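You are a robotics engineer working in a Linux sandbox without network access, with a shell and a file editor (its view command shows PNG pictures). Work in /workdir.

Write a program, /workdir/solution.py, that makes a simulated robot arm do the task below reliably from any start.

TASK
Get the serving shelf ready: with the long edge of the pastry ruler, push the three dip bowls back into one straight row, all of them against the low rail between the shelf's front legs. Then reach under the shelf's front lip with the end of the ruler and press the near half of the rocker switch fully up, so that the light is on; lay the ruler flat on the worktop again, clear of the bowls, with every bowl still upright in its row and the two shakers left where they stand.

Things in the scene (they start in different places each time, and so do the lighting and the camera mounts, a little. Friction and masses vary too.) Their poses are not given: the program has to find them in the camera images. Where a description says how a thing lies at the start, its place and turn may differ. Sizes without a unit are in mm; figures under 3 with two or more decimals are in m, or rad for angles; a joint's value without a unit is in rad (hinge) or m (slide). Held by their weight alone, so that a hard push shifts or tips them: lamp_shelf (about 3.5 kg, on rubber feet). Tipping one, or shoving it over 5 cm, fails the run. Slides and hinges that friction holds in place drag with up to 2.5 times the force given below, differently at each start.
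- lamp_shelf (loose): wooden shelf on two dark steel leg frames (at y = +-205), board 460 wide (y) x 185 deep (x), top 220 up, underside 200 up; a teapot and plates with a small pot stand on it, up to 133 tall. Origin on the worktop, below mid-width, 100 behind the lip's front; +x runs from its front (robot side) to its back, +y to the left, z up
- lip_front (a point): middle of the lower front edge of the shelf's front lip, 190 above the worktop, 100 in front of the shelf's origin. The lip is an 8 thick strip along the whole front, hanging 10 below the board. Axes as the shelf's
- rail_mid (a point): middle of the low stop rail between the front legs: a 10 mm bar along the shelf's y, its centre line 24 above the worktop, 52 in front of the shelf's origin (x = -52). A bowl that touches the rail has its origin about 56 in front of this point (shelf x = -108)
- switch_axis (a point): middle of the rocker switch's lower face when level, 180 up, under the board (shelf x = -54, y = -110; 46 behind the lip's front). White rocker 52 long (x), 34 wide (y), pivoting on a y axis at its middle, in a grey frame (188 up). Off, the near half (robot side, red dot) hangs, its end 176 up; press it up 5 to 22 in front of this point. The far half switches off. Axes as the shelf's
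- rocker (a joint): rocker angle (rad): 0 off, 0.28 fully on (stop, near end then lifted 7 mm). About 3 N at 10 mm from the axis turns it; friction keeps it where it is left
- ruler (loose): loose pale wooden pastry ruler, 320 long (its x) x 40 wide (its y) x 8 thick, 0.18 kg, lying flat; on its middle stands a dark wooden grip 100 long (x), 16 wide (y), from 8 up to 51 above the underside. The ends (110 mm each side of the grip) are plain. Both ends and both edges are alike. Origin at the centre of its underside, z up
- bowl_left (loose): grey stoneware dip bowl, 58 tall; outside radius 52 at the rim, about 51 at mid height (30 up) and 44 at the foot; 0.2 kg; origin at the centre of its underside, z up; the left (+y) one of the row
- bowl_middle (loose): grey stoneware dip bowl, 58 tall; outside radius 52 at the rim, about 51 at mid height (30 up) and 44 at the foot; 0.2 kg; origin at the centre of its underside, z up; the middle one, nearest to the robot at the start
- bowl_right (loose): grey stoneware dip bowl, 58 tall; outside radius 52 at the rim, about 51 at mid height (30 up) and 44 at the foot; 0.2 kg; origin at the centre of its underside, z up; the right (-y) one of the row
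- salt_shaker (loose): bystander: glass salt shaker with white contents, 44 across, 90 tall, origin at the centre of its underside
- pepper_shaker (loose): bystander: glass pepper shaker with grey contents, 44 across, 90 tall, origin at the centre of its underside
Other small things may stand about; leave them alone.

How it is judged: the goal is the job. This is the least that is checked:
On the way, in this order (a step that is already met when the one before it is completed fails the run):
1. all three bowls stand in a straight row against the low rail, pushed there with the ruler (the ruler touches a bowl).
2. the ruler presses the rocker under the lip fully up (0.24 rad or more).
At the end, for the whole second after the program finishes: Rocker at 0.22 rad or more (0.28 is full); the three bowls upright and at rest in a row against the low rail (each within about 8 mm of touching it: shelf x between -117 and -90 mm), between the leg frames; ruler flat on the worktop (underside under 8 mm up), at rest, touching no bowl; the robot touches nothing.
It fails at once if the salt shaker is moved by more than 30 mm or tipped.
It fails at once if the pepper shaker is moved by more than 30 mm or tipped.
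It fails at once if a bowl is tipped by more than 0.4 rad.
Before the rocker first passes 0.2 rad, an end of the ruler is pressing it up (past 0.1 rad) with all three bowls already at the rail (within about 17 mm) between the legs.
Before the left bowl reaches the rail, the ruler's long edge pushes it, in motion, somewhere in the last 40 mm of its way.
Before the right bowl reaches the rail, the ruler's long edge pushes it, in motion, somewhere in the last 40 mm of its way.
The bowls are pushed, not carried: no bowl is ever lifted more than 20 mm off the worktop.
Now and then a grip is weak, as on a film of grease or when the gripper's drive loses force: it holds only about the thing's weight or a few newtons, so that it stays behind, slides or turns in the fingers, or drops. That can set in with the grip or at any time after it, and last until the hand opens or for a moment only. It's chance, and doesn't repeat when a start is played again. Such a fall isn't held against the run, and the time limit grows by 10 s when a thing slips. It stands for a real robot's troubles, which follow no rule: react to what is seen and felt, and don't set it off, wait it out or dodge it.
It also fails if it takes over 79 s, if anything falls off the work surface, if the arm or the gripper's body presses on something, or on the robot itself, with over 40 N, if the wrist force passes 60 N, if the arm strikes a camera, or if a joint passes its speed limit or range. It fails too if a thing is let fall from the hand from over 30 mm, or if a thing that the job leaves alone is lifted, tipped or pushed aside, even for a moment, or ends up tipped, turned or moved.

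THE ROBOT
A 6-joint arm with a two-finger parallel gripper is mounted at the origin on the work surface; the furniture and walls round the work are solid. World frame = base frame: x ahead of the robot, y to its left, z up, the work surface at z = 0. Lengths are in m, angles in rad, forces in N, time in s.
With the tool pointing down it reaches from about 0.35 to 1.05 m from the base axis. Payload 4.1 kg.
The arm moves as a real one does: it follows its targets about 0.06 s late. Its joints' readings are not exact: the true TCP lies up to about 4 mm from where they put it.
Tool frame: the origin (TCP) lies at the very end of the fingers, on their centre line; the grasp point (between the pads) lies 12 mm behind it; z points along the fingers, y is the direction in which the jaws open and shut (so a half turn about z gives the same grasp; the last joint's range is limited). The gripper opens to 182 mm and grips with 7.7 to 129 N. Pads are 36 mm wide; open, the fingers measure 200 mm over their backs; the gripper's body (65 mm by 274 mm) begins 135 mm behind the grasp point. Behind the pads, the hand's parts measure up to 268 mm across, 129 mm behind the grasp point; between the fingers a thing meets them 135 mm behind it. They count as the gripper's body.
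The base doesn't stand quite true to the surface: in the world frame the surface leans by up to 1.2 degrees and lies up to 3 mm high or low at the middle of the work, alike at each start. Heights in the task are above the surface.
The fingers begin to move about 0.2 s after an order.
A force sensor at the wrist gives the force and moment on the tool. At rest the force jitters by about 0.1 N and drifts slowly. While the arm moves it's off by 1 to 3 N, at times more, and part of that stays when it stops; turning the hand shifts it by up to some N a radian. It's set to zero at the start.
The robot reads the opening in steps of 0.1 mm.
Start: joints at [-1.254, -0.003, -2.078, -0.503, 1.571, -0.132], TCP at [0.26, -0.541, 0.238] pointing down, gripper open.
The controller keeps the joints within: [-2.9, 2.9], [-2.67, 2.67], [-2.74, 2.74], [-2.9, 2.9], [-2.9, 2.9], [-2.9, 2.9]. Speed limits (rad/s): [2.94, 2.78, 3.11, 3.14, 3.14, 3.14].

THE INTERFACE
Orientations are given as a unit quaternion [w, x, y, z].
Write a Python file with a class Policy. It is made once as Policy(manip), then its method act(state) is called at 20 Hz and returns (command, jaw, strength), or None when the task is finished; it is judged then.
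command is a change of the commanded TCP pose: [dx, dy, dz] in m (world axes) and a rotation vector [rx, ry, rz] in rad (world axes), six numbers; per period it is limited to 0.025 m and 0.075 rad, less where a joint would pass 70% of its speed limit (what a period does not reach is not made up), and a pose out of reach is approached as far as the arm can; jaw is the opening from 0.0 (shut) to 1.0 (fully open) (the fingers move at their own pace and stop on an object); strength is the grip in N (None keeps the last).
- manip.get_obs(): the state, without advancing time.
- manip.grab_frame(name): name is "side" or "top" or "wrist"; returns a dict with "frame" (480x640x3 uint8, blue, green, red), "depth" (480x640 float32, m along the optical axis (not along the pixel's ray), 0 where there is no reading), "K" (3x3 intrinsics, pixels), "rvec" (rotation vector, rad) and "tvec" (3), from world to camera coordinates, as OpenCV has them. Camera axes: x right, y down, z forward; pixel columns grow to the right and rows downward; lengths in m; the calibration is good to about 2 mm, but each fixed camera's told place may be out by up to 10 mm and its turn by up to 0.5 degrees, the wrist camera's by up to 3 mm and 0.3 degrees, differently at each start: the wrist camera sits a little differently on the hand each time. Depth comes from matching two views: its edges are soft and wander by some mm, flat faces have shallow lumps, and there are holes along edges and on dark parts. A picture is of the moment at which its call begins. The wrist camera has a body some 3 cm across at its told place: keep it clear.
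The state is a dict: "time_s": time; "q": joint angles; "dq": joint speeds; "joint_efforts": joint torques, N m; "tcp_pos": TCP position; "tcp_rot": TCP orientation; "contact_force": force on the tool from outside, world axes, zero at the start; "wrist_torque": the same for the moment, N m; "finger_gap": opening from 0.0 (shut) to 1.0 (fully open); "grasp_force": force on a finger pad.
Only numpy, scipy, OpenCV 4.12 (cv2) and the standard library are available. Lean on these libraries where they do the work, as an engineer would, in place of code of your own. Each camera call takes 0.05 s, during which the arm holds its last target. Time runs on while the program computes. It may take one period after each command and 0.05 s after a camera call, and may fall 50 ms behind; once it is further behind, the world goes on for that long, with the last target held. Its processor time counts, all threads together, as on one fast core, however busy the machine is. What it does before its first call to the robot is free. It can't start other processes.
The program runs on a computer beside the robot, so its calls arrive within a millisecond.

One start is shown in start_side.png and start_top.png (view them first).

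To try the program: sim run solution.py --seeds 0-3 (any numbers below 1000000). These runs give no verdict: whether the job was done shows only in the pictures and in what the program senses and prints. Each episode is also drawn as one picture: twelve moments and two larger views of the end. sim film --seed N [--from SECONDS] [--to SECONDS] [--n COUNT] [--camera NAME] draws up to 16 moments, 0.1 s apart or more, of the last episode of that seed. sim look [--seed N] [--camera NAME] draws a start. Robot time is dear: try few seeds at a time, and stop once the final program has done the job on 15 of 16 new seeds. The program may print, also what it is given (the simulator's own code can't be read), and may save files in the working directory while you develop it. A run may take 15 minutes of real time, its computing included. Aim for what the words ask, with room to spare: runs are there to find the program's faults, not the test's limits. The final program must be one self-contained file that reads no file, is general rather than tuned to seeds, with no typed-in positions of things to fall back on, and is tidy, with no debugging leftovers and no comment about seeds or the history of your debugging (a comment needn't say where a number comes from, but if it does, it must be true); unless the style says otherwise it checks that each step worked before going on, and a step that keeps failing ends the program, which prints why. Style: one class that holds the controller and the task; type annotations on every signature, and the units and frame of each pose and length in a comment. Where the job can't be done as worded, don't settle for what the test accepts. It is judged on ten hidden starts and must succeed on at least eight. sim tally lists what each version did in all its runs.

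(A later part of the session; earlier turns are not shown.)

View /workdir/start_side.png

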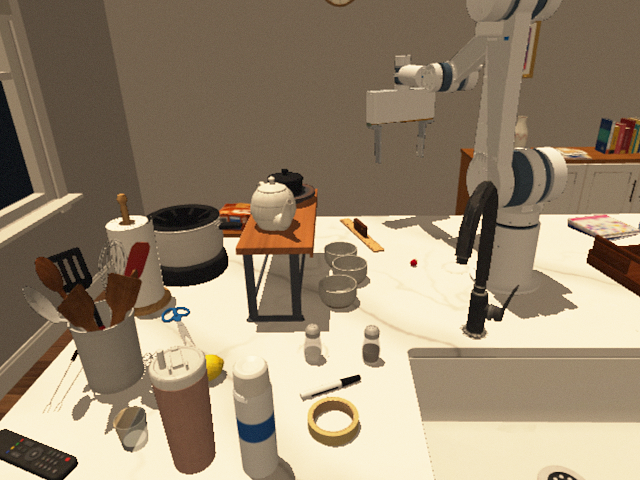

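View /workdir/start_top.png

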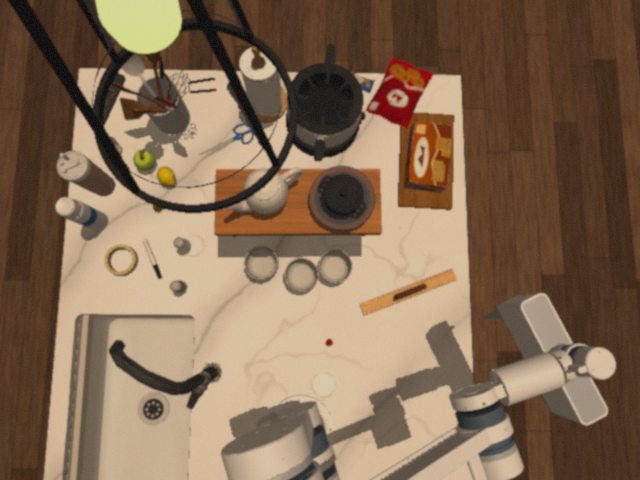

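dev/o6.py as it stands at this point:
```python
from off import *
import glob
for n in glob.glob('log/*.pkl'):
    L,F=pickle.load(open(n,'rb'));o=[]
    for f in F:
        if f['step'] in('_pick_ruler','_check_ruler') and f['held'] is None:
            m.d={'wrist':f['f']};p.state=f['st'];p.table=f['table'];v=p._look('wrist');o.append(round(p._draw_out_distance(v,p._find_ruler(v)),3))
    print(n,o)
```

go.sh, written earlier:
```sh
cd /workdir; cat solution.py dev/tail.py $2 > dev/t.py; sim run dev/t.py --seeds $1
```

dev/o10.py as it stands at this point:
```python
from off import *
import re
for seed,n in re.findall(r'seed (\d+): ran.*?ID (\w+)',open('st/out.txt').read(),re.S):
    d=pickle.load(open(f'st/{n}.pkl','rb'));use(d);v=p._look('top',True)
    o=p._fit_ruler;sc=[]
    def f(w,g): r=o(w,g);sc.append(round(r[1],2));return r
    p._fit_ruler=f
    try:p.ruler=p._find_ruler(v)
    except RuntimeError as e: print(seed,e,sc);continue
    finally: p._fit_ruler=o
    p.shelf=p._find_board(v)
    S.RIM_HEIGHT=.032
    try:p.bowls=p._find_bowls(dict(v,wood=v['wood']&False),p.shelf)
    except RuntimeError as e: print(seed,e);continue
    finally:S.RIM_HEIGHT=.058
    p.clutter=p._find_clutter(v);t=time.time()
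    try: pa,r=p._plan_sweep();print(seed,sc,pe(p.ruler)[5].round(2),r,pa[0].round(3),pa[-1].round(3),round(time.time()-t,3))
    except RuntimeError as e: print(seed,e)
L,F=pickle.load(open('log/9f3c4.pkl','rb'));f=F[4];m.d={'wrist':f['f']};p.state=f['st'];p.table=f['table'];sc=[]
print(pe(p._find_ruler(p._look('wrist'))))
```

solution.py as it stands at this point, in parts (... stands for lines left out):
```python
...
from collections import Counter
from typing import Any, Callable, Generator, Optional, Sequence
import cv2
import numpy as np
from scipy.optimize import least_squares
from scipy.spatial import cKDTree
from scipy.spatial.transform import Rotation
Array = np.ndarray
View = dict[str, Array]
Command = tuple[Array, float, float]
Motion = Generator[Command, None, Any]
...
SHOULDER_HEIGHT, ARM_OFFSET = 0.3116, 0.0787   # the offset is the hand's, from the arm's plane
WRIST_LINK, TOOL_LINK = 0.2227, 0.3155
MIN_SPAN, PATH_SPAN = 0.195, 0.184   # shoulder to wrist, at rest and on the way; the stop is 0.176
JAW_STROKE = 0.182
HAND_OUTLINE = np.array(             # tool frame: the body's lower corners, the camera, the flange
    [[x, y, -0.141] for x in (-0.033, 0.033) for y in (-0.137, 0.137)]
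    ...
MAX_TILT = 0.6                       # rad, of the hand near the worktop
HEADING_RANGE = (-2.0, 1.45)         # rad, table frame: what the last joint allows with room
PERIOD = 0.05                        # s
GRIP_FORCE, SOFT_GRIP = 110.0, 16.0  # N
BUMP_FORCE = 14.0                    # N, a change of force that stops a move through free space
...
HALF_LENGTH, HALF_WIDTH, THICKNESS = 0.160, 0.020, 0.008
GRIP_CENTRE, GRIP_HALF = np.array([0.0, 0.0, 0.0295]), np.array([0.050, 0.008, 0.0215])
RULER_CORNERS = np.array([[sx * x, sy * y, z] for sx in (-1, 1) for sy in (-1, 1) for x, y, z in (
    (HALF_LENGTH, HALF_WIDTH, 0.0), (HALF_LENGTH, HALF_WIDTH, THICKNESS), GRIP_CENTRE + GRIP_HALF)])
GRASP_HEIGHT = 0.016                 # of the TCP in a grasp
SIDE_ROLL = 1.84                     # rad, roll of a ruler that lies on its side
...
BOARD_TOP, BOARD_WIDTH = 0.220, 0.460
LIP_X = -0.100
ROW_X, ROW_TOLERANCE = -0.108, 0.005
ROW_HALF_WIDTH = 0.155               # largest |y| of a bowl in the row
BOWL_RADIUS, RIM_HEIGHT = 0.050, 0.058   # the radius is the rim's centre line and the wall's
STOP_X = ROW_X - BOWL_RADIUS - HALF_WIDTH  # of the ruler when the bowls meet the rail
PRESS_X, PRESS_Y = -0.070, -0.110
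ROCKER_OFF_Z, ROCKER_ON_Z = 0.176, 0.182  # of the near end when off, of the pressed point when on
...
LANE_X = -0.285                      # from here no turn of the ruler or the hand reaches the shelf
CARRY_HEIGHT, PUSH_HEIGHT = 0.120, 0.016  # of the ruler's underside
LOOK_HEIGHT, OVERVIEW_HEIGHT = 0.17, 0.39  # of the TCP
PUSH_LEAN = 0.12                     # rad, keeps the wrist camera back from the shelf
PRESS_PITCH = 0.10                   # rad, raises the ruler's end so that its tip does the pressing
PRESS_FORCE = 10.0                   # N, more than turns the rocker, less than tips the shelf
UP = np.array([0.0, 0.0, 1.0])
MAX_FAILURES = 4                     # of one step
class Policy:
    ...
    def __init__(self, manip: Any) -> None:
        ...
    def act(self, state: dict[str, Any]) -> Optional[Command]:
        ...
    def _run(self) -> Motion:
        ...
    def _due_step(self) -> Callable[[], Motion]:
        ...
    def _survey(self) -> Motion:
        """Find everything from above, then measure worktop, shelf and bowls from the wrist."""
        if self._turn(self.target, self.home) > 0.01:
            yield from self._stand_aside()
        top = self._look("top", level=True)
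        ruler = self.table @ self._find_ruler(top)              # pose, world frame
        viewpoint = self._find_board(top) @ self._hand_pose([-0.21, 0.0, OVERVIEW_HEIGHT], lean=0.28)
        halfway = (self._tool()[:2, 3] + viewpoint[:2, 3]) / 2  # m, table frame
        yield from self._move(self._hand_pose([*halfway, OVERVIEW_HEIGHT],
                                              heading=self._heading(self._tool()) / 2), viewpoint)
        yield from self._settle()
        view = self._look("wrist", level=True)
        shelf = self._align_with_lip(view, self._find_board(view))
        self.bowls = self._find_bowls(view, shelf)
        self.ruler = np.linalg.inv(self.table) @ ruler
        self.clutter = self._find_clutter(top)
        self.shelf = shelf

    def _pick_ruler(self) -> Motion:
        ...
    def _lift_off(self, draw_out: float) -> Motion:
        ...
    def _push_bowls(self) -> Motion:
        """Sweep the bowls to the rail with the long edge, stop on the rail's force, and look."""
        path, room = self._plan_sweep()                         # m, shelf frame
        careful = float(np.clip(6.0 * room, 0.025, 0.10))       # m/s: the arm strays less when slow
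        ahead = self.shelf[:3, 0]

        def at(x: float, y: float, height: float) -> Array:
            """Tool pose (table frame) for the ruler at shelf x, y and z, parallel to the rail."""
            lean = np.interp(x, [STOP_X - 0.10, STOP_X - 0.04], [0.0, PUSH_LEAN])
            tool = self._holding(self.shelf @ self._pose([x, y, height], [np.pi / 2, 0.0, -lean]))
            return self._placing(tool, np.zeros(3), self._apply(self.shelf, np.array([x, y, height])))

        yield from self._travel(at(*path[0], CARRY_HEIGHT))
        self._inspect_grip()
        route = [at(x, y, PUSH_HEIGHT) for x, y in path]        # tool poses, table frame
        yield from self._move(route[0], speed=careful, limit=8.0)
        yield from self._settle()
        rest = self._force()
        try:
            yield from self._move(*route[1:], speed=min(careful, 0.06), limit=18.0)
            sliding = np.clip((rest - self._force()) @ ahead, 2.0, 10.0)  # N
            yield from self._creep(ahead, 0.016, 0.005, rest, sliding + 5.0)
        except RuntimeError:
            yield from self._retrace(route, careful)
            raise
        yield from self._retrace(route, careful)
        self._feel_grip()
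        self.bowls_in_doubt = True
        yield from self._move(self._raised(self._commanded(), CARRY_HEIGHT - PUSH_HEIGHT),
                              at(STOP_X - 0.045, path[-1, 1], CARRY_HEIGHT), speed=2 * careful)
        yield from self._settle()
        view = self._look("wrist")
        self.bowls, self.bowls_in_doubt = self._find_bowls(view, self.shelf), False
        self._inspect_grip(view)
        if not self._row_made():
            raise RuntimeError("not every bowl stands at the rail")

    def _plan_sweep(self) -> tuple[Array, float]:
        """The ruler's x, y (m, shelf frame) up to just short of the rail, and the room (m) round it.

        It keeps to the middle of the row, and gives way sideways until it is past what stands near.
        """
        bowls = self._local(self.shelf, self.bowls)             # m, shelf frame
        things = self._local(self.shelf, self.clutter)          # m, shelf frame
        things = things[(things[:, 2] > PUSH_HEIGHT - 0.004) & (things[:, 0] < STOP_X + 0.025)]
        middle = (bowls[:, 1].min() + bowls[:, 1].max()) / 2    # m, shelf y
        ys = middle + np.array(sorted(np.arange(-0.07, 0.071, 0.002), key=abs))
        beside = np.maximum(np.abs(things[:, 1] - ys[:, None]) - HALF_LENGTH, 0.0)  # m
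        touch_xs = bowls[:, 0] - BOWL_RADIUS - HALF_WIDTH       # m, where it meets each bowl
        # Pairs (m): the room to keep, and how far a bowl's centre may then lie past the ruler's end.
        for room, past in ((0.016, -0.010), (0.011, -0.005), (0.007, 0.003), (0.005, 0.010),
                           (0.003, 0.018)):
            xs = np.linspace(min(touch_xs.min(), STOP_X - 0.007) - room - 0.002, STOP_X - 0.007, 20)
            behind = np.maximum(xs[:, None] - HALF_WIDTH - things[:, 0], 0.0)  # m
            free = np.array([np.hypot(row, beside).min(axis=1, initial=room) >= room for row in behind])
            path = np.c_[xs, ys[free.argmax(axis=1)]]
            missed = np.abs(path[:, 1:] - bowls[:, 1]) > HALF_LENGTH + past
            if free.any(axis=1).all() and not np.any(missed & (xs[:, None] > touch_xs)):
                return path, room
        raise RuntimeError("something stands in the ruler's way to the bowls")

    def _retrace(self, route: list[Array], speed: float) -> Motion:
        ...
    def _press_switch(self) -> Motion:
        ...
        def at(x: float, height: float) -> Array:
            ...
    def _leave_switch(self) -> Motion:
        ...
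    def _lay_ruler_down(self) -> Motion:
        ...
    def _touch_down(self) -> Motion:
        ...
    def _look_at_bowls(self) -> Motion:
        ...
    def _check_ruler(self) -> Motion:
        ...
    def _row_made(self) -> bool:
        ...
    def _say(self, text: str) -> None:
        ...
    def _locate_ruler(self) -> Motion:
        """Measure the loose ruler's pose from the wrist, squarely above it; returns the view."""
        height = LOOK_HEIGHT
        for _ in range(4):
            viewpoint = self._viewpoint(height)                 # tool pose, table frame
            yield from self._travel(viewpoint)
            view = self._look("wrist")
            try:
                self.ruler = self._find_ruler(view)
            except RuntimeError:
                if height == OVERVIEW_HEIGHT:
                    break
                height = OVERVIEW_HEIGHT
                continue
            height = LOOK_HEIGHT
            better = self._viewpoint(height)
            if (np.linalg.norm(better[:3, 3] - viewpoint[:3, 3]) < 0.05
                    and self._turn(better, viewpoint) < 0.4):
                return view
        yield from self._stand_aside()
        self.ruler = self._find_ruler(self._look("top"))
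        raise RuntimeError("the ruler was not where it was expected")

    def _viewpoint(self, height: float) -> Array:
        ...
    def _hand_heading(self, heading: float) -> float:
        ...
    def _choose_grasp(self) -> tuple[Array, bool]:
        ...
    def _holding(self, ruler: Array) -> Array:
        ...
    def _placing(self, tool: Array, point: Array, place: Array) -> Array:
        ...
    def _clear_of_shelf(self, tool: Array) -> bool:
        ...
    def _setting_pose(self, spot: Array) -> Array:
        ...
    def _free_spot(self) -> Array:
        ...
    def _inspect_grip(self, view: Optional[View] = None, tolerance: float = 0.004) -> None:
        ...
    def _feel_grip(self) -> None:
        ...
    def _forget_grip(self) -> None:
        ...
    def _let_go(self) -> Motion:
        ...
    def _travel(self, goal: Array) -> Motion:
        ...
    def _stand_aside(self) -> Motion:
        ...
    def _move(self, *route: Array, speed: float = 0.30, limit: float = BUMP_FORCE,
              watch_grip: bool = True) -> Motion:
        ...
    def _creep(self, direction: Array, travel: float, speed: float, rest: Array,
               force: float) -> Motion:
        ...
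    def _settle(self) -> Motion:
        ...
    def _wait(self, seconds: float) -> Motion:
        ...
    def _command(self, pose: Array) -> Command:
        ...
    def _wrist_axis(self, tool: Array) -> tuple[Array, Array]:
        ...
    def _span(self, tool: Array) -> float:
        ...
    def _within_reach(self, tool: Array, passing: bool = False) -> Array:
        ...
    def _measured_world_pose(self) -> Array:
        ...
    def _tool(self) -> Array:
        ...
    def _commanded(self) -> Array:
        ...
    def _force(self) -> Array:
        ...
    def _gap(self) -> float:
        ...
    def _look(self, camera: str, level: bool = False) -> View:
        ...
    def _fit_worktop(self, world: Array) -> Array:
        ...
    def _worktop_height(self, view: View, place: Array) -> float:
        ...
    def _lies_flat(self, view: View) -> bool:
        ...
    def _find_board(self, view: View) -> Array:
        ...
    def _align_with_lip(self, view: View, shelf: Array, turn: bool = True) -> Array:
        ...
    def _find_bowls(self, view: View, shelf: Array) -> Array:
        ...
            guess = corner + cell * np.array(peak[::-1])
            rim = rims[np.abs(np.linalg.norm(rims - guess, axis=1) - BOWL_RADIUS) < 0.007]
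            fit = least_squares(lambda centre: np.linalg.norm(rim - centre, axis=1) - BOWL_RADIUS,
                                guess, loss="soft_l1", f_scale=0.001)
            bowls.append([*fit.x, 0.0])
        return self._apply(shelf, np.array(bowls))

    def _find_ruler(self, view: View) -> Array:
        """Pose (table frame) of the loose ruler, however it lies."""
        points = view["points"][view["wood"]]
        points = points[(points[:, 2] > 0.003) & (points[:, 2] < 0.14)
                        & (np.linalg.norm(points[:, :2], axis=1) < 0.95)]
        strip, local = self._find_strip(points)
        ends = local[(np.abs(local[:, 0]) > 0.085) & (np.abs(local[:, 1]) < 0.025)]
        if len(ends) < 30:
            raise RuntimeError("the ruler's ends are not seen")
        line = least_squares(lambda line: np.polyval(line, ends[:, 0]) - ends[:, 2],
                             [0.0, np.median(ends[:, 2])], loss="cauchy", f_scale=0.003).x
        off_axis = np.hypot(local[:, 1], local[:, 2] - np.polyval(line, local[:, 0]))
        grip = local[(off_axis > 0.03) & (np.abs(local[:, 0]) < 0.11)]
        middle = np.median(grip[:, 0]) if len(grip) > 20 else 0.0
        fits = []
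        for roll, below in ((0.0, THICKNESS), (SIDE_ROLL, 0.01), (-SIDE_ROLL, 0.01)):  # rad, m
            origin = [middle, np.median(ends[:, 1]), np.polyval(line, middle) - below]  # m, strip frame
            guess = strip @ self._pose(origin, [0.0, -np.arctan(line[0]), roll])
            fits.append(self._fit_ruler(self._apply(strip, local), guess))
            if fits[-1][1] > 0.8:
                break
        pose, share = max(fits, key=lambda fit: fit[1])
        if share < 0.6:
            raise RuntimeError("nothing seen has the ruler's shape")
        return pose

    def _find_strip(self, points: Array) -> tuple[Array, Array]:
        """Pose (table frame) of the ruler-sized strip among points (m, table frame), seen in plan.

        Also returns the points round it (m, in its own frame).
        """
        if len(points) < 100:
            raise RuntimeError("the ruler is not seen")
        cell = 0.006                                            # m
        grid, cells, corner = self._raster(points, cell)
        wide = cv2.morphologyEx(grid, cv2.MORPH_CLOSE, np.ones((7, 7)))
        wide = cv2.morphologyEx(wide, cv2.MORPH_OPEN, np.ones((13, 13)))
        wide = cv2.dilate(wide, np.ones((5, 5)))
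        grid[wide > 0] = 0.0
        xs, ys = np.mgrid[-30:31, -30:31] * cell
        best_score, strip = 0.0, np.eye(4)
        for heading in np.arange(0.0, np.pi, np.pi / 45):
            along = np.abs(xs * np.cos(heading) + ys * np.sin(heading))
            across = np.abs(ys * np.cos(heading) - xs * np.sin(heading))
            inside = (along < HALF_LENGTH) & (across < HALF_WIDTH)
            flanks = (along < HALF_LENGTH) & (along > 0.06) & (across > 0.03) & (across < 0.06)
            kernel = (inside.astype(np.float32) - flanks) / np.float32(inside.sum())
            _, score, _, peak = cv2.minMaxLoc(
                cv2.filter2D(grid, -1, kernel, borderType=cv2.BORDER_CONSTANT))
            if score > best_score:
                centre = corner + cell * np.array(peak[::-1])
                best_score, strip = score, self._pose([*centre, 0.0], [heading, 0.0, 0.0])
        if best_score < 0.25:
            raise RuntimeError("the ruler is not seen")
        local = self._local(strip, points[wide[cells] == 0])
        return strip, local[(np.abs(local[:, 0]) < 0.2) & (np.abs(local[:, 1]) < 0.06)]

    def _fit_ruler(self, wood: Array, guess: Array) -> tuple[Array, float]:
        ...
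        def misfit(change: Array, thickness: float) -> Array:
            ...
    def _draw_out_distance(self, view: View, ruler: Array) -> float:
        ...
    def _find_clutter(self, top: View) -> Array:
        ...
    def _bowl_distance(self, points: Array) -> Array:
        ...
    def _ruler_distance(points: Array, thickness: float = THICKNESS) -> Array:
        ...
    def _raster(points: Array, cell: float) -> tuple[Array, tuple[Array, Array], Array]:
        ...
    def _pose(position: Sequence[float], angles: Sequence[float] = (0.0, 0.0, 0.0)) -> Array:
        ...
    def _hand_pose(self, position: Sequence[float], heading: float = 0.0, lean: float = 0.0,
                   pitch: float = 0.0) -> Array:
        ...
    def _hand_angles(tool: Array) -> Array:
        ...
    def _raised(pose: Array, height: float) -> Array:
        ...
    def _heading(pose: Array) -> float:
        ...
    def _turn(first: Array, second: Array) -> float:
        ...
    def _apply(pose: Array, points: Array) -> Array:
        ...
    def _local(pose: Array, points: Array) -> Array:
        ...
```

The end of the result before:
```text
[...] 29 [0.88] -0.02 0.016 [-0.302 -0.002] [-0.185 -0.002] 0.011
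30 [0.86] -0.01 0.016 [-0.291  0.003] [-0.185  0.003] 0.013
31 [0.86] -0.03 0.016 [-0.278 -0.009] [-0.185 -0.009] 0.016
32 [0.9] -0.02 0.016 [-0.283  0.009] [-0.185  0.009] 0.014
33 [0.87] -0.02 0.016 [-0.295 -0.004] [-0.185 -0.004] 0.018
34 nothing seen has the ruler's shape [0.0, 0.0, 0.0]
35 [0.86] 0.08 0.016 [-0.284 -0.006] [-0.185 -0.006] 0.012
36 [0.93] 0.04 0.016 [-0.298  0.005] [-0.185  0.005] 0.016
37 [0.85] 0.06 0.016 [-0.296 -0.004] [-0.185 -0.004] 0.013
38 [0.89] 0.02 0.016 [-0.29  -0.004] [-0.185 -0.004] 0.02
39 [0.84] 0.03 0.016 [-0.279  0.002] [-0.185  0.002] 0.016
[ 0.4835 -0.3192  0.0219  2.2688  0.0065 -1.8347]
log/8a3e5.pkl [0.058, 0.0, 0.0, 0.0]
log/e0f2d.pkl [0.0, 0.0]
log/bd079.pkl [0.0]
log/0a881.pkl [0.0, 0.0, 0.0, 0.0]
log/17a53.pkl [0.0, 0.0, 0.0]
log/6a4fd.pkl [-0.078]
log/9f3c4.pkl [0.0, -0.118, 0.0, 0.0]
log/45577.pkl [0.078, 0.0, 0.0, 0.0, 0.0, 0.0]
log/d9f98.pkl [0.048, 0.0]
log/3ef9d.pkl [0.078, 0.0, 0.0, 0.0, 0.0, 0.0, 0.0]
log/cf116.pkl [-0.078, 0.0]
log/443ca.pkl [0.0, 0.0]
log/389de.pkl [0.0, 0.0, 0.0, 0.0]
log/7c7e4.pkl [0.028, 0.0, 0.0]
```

```bash
cd /workdir; python3 - <<'E'
s=open('solution.py').read()
def rep(a,b):
    global s
    assert s.count(a)==1,(s.count(a),a)
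    s=s.replace(a,b)
def cut(a,b,new):
    global s
    i=s.index(a);j=s.index(b,i);s=s[:i]+new+s[j:]
cut("    def _find_ruler","    def _find_strip",'''    def _spot_ruler(self, view: View) -> tuple[Array, Array]:
        """Rough pose of the loose ruler, taken as not rolled, and its points (m), table frame."""
        points = view["points"][view["wood"]]
        points = points[(points[:, 2] > 0.003) & (points[:, 2] < 0.14)
                        & (np.linalg.norm(points[:, :2], axis=1) < 0.95)]
        strip, local = self._find_strip(points)
        ends = local[(np.abs(local[:, 0]) > 0.085) & (np.abs(local[:, 1]) < 0.025)]
        if len(ends) < 30:
            raise RuntimeError("the ruler's ends are not seen")
        line = least_squares(lambda line: np.polyval(line, ends[:, 0]) - ends[:, 2],
                             [0.0, np.median(ends[:, 2])], loss="cauchy", f_scale=0.003).x
        off_axis = np.hypot(local[:, 1], local[:, 2] - np.polyval(line, local[:, 0]))  # m
        grip = local[(off_axis > 0.025) & (np.abs(local[:, 0]) < 0.11)]
        middle = np.median(grip[:, 0]) if len(grip) > 20 else 0.0  # m, along the strip
        origin = [middle, np.median(ends[:, 1]), np.polyval(line, middle) - THICKNESS]
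        return strip @ self._pose(origin, [0.0, -np.arctan(line[0]), 0.0]), self._apply(strip, local)

    def _find_ruler(self, view: View) -> Array:
        """Pose (table frame) of the loose ruler in a close view, upright or on either side."""
        rough, points = self._spot_ruler(view)
        fits = []
        for roll in (0.0, SIDE_ROLL, -SIDE_ROLL):
            fits.append(self._fit_ruler(points, rough @ self._pose(np.zeros(3), [0.0, 0.0, roll])))
            if fits[-1][1] > 0.85:
                break
        pose, share = max(fits, key=lambda fit: fit[1])
        if share < 0.6:
            raise RuntimeError("nothing seen has the ruler's shape")
        return pose

''')
rep("self.table @ self._find_ruler(top)              #","self.table @ self._spot_ruler(top)[0]           #")
rep('self._find_ruler(self._look("top"))','self._spot_ruler(self._look("top"))[0]')
rep('''                           (0.003, 0.018)):
            xs = np.linspace(min(touch_xs.min(), STOP_X - 0.007) - room - 0.002, STOP_X - 0.007, 20)
''','''                           (0.003, 0.018), (0.0005, 0.018)):
            start = min(touch_xs.min(), STOP_X - 0.007) - max(room + 0.002, 0.005)  # m, shelf x
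            xs = np.linspace(start, STOP_X - 0.007, 20)
''')
rep("np.clip(6.0 * room, 0.025, 0.10)","np.clip(6.0 * room, 0.02, 0.10)")
open('solution.py','w').write(s)
E
cd dev; sed -i 's/p.ruler=p._find_ruler(v)/p.ruler=p._spot_ruler(v)[0]/' o10.py; python3 o10.py | awk '{printf "%s | ", $0} NR%3==0{print ""}'; echo; python3 o6.py | wc -l; cd ..;  bash dev/go.sh 8; bash dev/go.sh 18; bash dev/go.sh 25;  bash dev/go.sh 3 dev/s2.py
```

```text
8 something stands in the ruler's way to the bowls | 9 [] 0.0 0.016 [-0.298  0.007] [-0.185  0.007] 0.013 | 10 [] 0.0 0.016 [-0.291 -0.001] [-0.185 -0.001] 0.015 | 
11 [] 0.0 0.016 [-0.279  0.002] [-0.185  0.002] 0.015 | 12 [] 0.0 0.016 [-0.282 -0.004] [-0.185 -0.004] 0.013 | 13 [] -0.0 0.016 [-0.282  0.003] [-0.185  0.003] 0.016 | 
14 [] 0.0 0.016 [-0.288  0.004] [-0.185  0.004] 0.019 | 15 [] 0.0 0.016 [-0.29  0.  ] [-0.185  0.   ] 0.023 | 16 [] 0.0 0.016 [-0.3   -0.004] [-0.185 -0.004] 0.012 | 
17 [] 0.0 0.016 [-0.286  0.003] [-0.185  0.003] 0.014 | 18 [] 0.0 0.007 [-0.282 -0.034] [-0.185  0.004] 0.048 | 19 [] 0.0 0.016 [-0.292 -0.001] [-0.185 -0.001] 0.027 | 
20 [] -0.0 0.016 [-0.286 -0.01 ] [-0.185 -0.01 ] 0.014 | 21 [] 0.0 0.016 [-0.28   0.002] [-0.185  0.002] 0.021 | 22 [] -0.0 0.016 [-0.298  0.004] [-0.185  0.004] 0.012 | 
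23 [] -0.0 0.016 [-0.286  0.001] [-0.185  0.001] 0.015 | 24 [] 0.0 0.016 [-0.286 -0.005] [-0.185 -0.005] 0.014 | 25 [] 0.0 0.016 [-0.298  0.001] [-0.185  0.001] 0.014 | 
26 [] 0.0 0.016 [-0.291 -0.   ] [-0.185 -0.   ] 0.015 | 27 [] 0.0 0.016 [-0.293  0.008] [-0.185  0.008] 0.015 | 28 [] 0.0 0.016 [-0.29  -0.006] [-0.185 -0.006] 0.02 | 
29 [] 0.0 0.016 [-0.302 -0.002] [-0.185 -0.002] 0.011 | 30 [] 0.0 0.016 [-0.291  0.003] [-0.185  0.003] 0.013 | 31 [] -0.0 0.016 [-0.278 -0.009] [-0.185 -0.009] 0.016 | 
32 [] 0.0 0.016 [-0.283  0.009] [-0.185  0.009] 0.018 | 33 [] 0.0 0.016 [-0.295 -0.004] [-0.185 -0.004] 0.017 | 34 [] 0.0 0.016 [-0.288 -0.001] [-0.185 -0.001] 0.017 | 
35 [] 0.0 0.016 [-0.284 -0.006] [-0.185 -0.006] 0.01 | 36 [] -0.0 0.016 [-0.298  0.005] [-0.185  0.005] 0.017 | 37 [] 0.0 0.016 [-0.296 -0.004] [-0.185 -0.004] 0.014 | 
38 [] 0.0 0.016 [-0.29  -0.004] [-0.185 -0.004] 0.02 | 39 [] 0.0 0.016 [-0.279  0.002] [-0.185  0.002] 0.017 | [ 0.4835 -0.3192  0.0219  2.2688  0.0065 -1.8347] | 

14
seed 8: ran (11.02 s, 0.33 s of it while the program computed)
  peaks (forces smoothed over 0.04 s; joint_speed as a share of its limit): {'wrist_N': 3.73, 'joint_speed': 0.39}
  printed:
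    0.0 _survey 
    3.4 _pick_ruler ('shelf', array([0.6417, 0.2325, 0.0701]), 'bowls', array([-0.169, -0.125, -0.144,  0.117, -0.212, -0.   ]), 'ruler', array([ 0.4575, -0.304 ,  2.1642]))
    9.5 _push_bowls [ 0.0005 -0.0001  0.0163 -1.5697 -0.0012  3.1414]
      9.5 s  push bowls: something stands in the ruler's way to the bowls
    9.5 _push_bowls [ 0.0005 -0.0001  0.0163 -1.5697 -0.0012  3.1414]
      9.5 s  push bowls: something stands in the ruler's way to the bowls
    9.5 _push_bowls [ 0.0005 -0.0001  0.0163 -1.5697 -0.0012  3.1414]
      9.5 s  push bowls: something stands in the ruler's way to the bowls
    9.5 _push_bowls [ 0.0005 -0.0001  0.0163 -1.5697 -0.0012  3.1414]
      9.5 s  push bowls: something stands in the ruler's way to the bowls
      9.5 s  giving up: 'push bowls' failed 4 times
    /workdir/dev/log/634c5.pkl min q3 -2.492 max q6 1.38
    bowls [-0.169  -0.1254 -0.1441  0.1168 -0.2123 -0.0002] ruler [-0.219  -0.5135  0.0007  2.0736  0.0062 -0.0008]
seed 8 drawn, picture: /workdir/pics/film_56_8.png
1 run
seed 18: ran (41.07 s, 0.12 s of it while the program computed)
  peaks (forces smoothed over 0.04 s; joint_speed as a share of its limit): {'wrist_N': 14.02, 'joint_speed': 0.62}
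  printed:
    0.0 _survey 
    3.3 _pick_ruler ('shelf', array([ 0.6734,  0.1504, -0.1   ]), 'bowls', array([-0.144, -0.112, -0.141,  0.122, -0.206, -0.008]), 'ruler', array([ 0.5357, -0.2972,  1.5359]))
    9.5 _push_bowls [ 0.0001  0.0013  0.0154 -1.5695 -0.0005 -3.1408]
       sweep room 0.007 y -0.033 0.005
       creep True mm 4.6 0.0 -0.3 -0.9 0.5 0.2 1.1 0.6 1.0 0.6 0.7 0.4 2.0 3.8 6.4
    24.0 _press_switch [-0.1092 -0.1092 -0.1088 -0.0048 -0.1084  0.1223]
       lip shift 0.0015
       creep True mm 9.6 -0.2 0.1 0.4 0.2 -0.4 -0.4 0.3 -0.0 0.1 0.1 -0.2 0.3 -0.0 1.4 1.6 2.0 2.8 2.9 3.3 3.2 3.0 3.5 3.2 3.3 4.5 5.9 7.4 9.0 10.8
       tip [-0.069  -0.1108  0.1836] wh 0.002
    32.9 _lay_ruler_down [ 0.0002  0.0013  0.0153 -1.5676 -0.0004  3.1416]
       creep True mm 6.4 0.0 -0.4 0.2 0.2 0.2 0.1 0.2 0.1 0.3 0.2 0.3 0.0 -0.0 3.5
    38.3 _check_ruler 
     39.7 s  done: bowls in a row, switch pressed on, ruler laid down
    /workdir/dev/log/f2994.pkl min q3 -2.695 max q6 1.65
    bowls [-0.1092 -0.1092 -0.1088 -0.0048 -0.1084  0.1223] ruler [-0.2592 -0.3805  0.0033  1.5743  0.0034 -0.0042]
seed 18 drawn, picture: /workdir/pics/film_57_18.png
1 run
seed 25: ran (35.17 s, 0.17 s of it while the program computed)
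  peaks (forces smoothed over 0.04 s; joint_speed as a share of its limit): {'wrist_N': 13.4, 'joint_speed': 0.6}
  printed:
    0.0 _survey 
    2.5 _pick_ruler ('shelf', array([ 0.6486, -0.0354, -0.0273]), 'bowls', array([-0.175,  0.114, -0.163, -0.113, -0.213, -0.005]), 'ruler', array([ 0.401 , -0.2458,  3.0019]))
    7.6 _push_bowls [-0.0012 -0.0014  0.0175 -1.5673  0.0001 -3.1372]
       sweep room 0.016 y 0.0 0.0
       creep True mm 0.7 0.1 -3.7 -4.3 -3.8 -3.6 -3.5 -2.8 -3.1 -4.9 -5.9 -4.0 3.6 4.3 5.8
    17.1 _press_switch [-0.1099 -0.002  -0.1102  0.1106 -0.1098 -0.1144]
       lip shift 0.0012
       creep True mm 8.8 0.0 -0.0 0.3 0.3 0.1 -0.1 -0.1 0.2 -0.1 0.3 1.6 2.2 2.6 3.3 3.0 3.4 3.4 3.6 4.1 3.8 3.9 3.8 3.6 5.8 7.2 8.2 10.8
       tip [-0.0693 -0.1103  0.1828] wh 0.0012
    25.5 _lay_ruler_down [-0.0012 -0.0016  0.0175 -1.5692  0.0002 -3.136 ]
       creep True mm 5.2 0.2 0.5 0.1 0.3 0.4 0.3 0.1 0.2 0.5 0.1 3.9
    30.6 _look_at_bowls 
    32.6 _check_ruler 
     33.8 s  done: bowls in a row, switch pressed on, ruler laid down
    /workdir/dev/log/42373.pkl min q3 -2.703 max q6 2.17
    bowls [-0.1102 -0.0016 -0.11   -0.1139 -0.1103  0.1112] ruler [-0.2601  0.1008 -0.0011  1.576  -0.001   0.0017]
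seed 25 drawn, picture: /workdir/pics/film_58_25.png
1 run
seed 3: ran (37.98 s, 0.38 s of it while the program computed)
  peaks (forces smoothed over 0.04 s; joint_speed as a share of its limit): {'wrist_N': 5.14, 'joint_speed': 0.7}
  printed:
    0.0 _survey 
    3.1 _pick_ruler ('shelf', array([0.723 , 0.1105, 0.0225]), 'bowls', array([-0.171,  0.118, -0.16 , -0.117, -0.2  , -0.006]), 'ruler', array([ 0.359 , -0.275 ,  2.3738]))
    8.3 _push_bowls [ 0.0002  0.0005  0.018  -1.57    0.0006 -3.1387]
    17.8 _pick_ruler ('shelf', array([0.723 , 0.1105, 0.0225]), 'bowls', array([-0.171,  0.118, -0.16 , -0.117, -0.2  , -0.006]), 'ruler', array([ 0.4642, -0.3441, -0.3279]))
     21.6 s  pick ruler: the fingers did not close on the grip
    21.6 _pick_ruler ('shelf', array([0.723 , 0.1105, 0.0225]), 'bowls', array([-0.171,  0.118, -0.16 , -0.117, -0.2  , -0.006]), 'ruler', array([ 0.4704, -0.3305,  2.8124]))
     26.6 s  pick ruler: the fingers did not close on the grip
    26.6 _pick_ruler ('shelf', array([0.723 , 0.1105, 0.0225]), 'bowls', array([-0.171,  0.118, -0.16 , -0.117, -0.2  , -0.006]), 'ruler', array([ 0.4711, -0.3303,  2.8098]))
     31.6 s  pick ruler: the fingers did not close on the grip
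    31.6 _pick_ruler ('shelf', array([0.723 , 0.1105, 0.0225]), 'bowls', array([-0.171,  0.118, -0.16 , -0.117, -0.2  , -0.006]), 'ruler', array([ 0.4708, -0.3299,  2.8091]))
     36.7 s  pick ruler: the fingers did not close on the grip
     36.7 s  giving up: 'pick ruler' failed 4 times
    /workdir/dev/log/24ced.pkl min q3 -2.672 max q6 2.0
    bowls [-0.1713  0.1183 -0.1602 -0.1174 -0.2004 -0.0065] ruler [-0.2616 -0.4352  0.0386  2.7909 -0.0008  1.8614]
seed 3 drawn, picture: /workdir/pics/film_59_3.png
1 run
```

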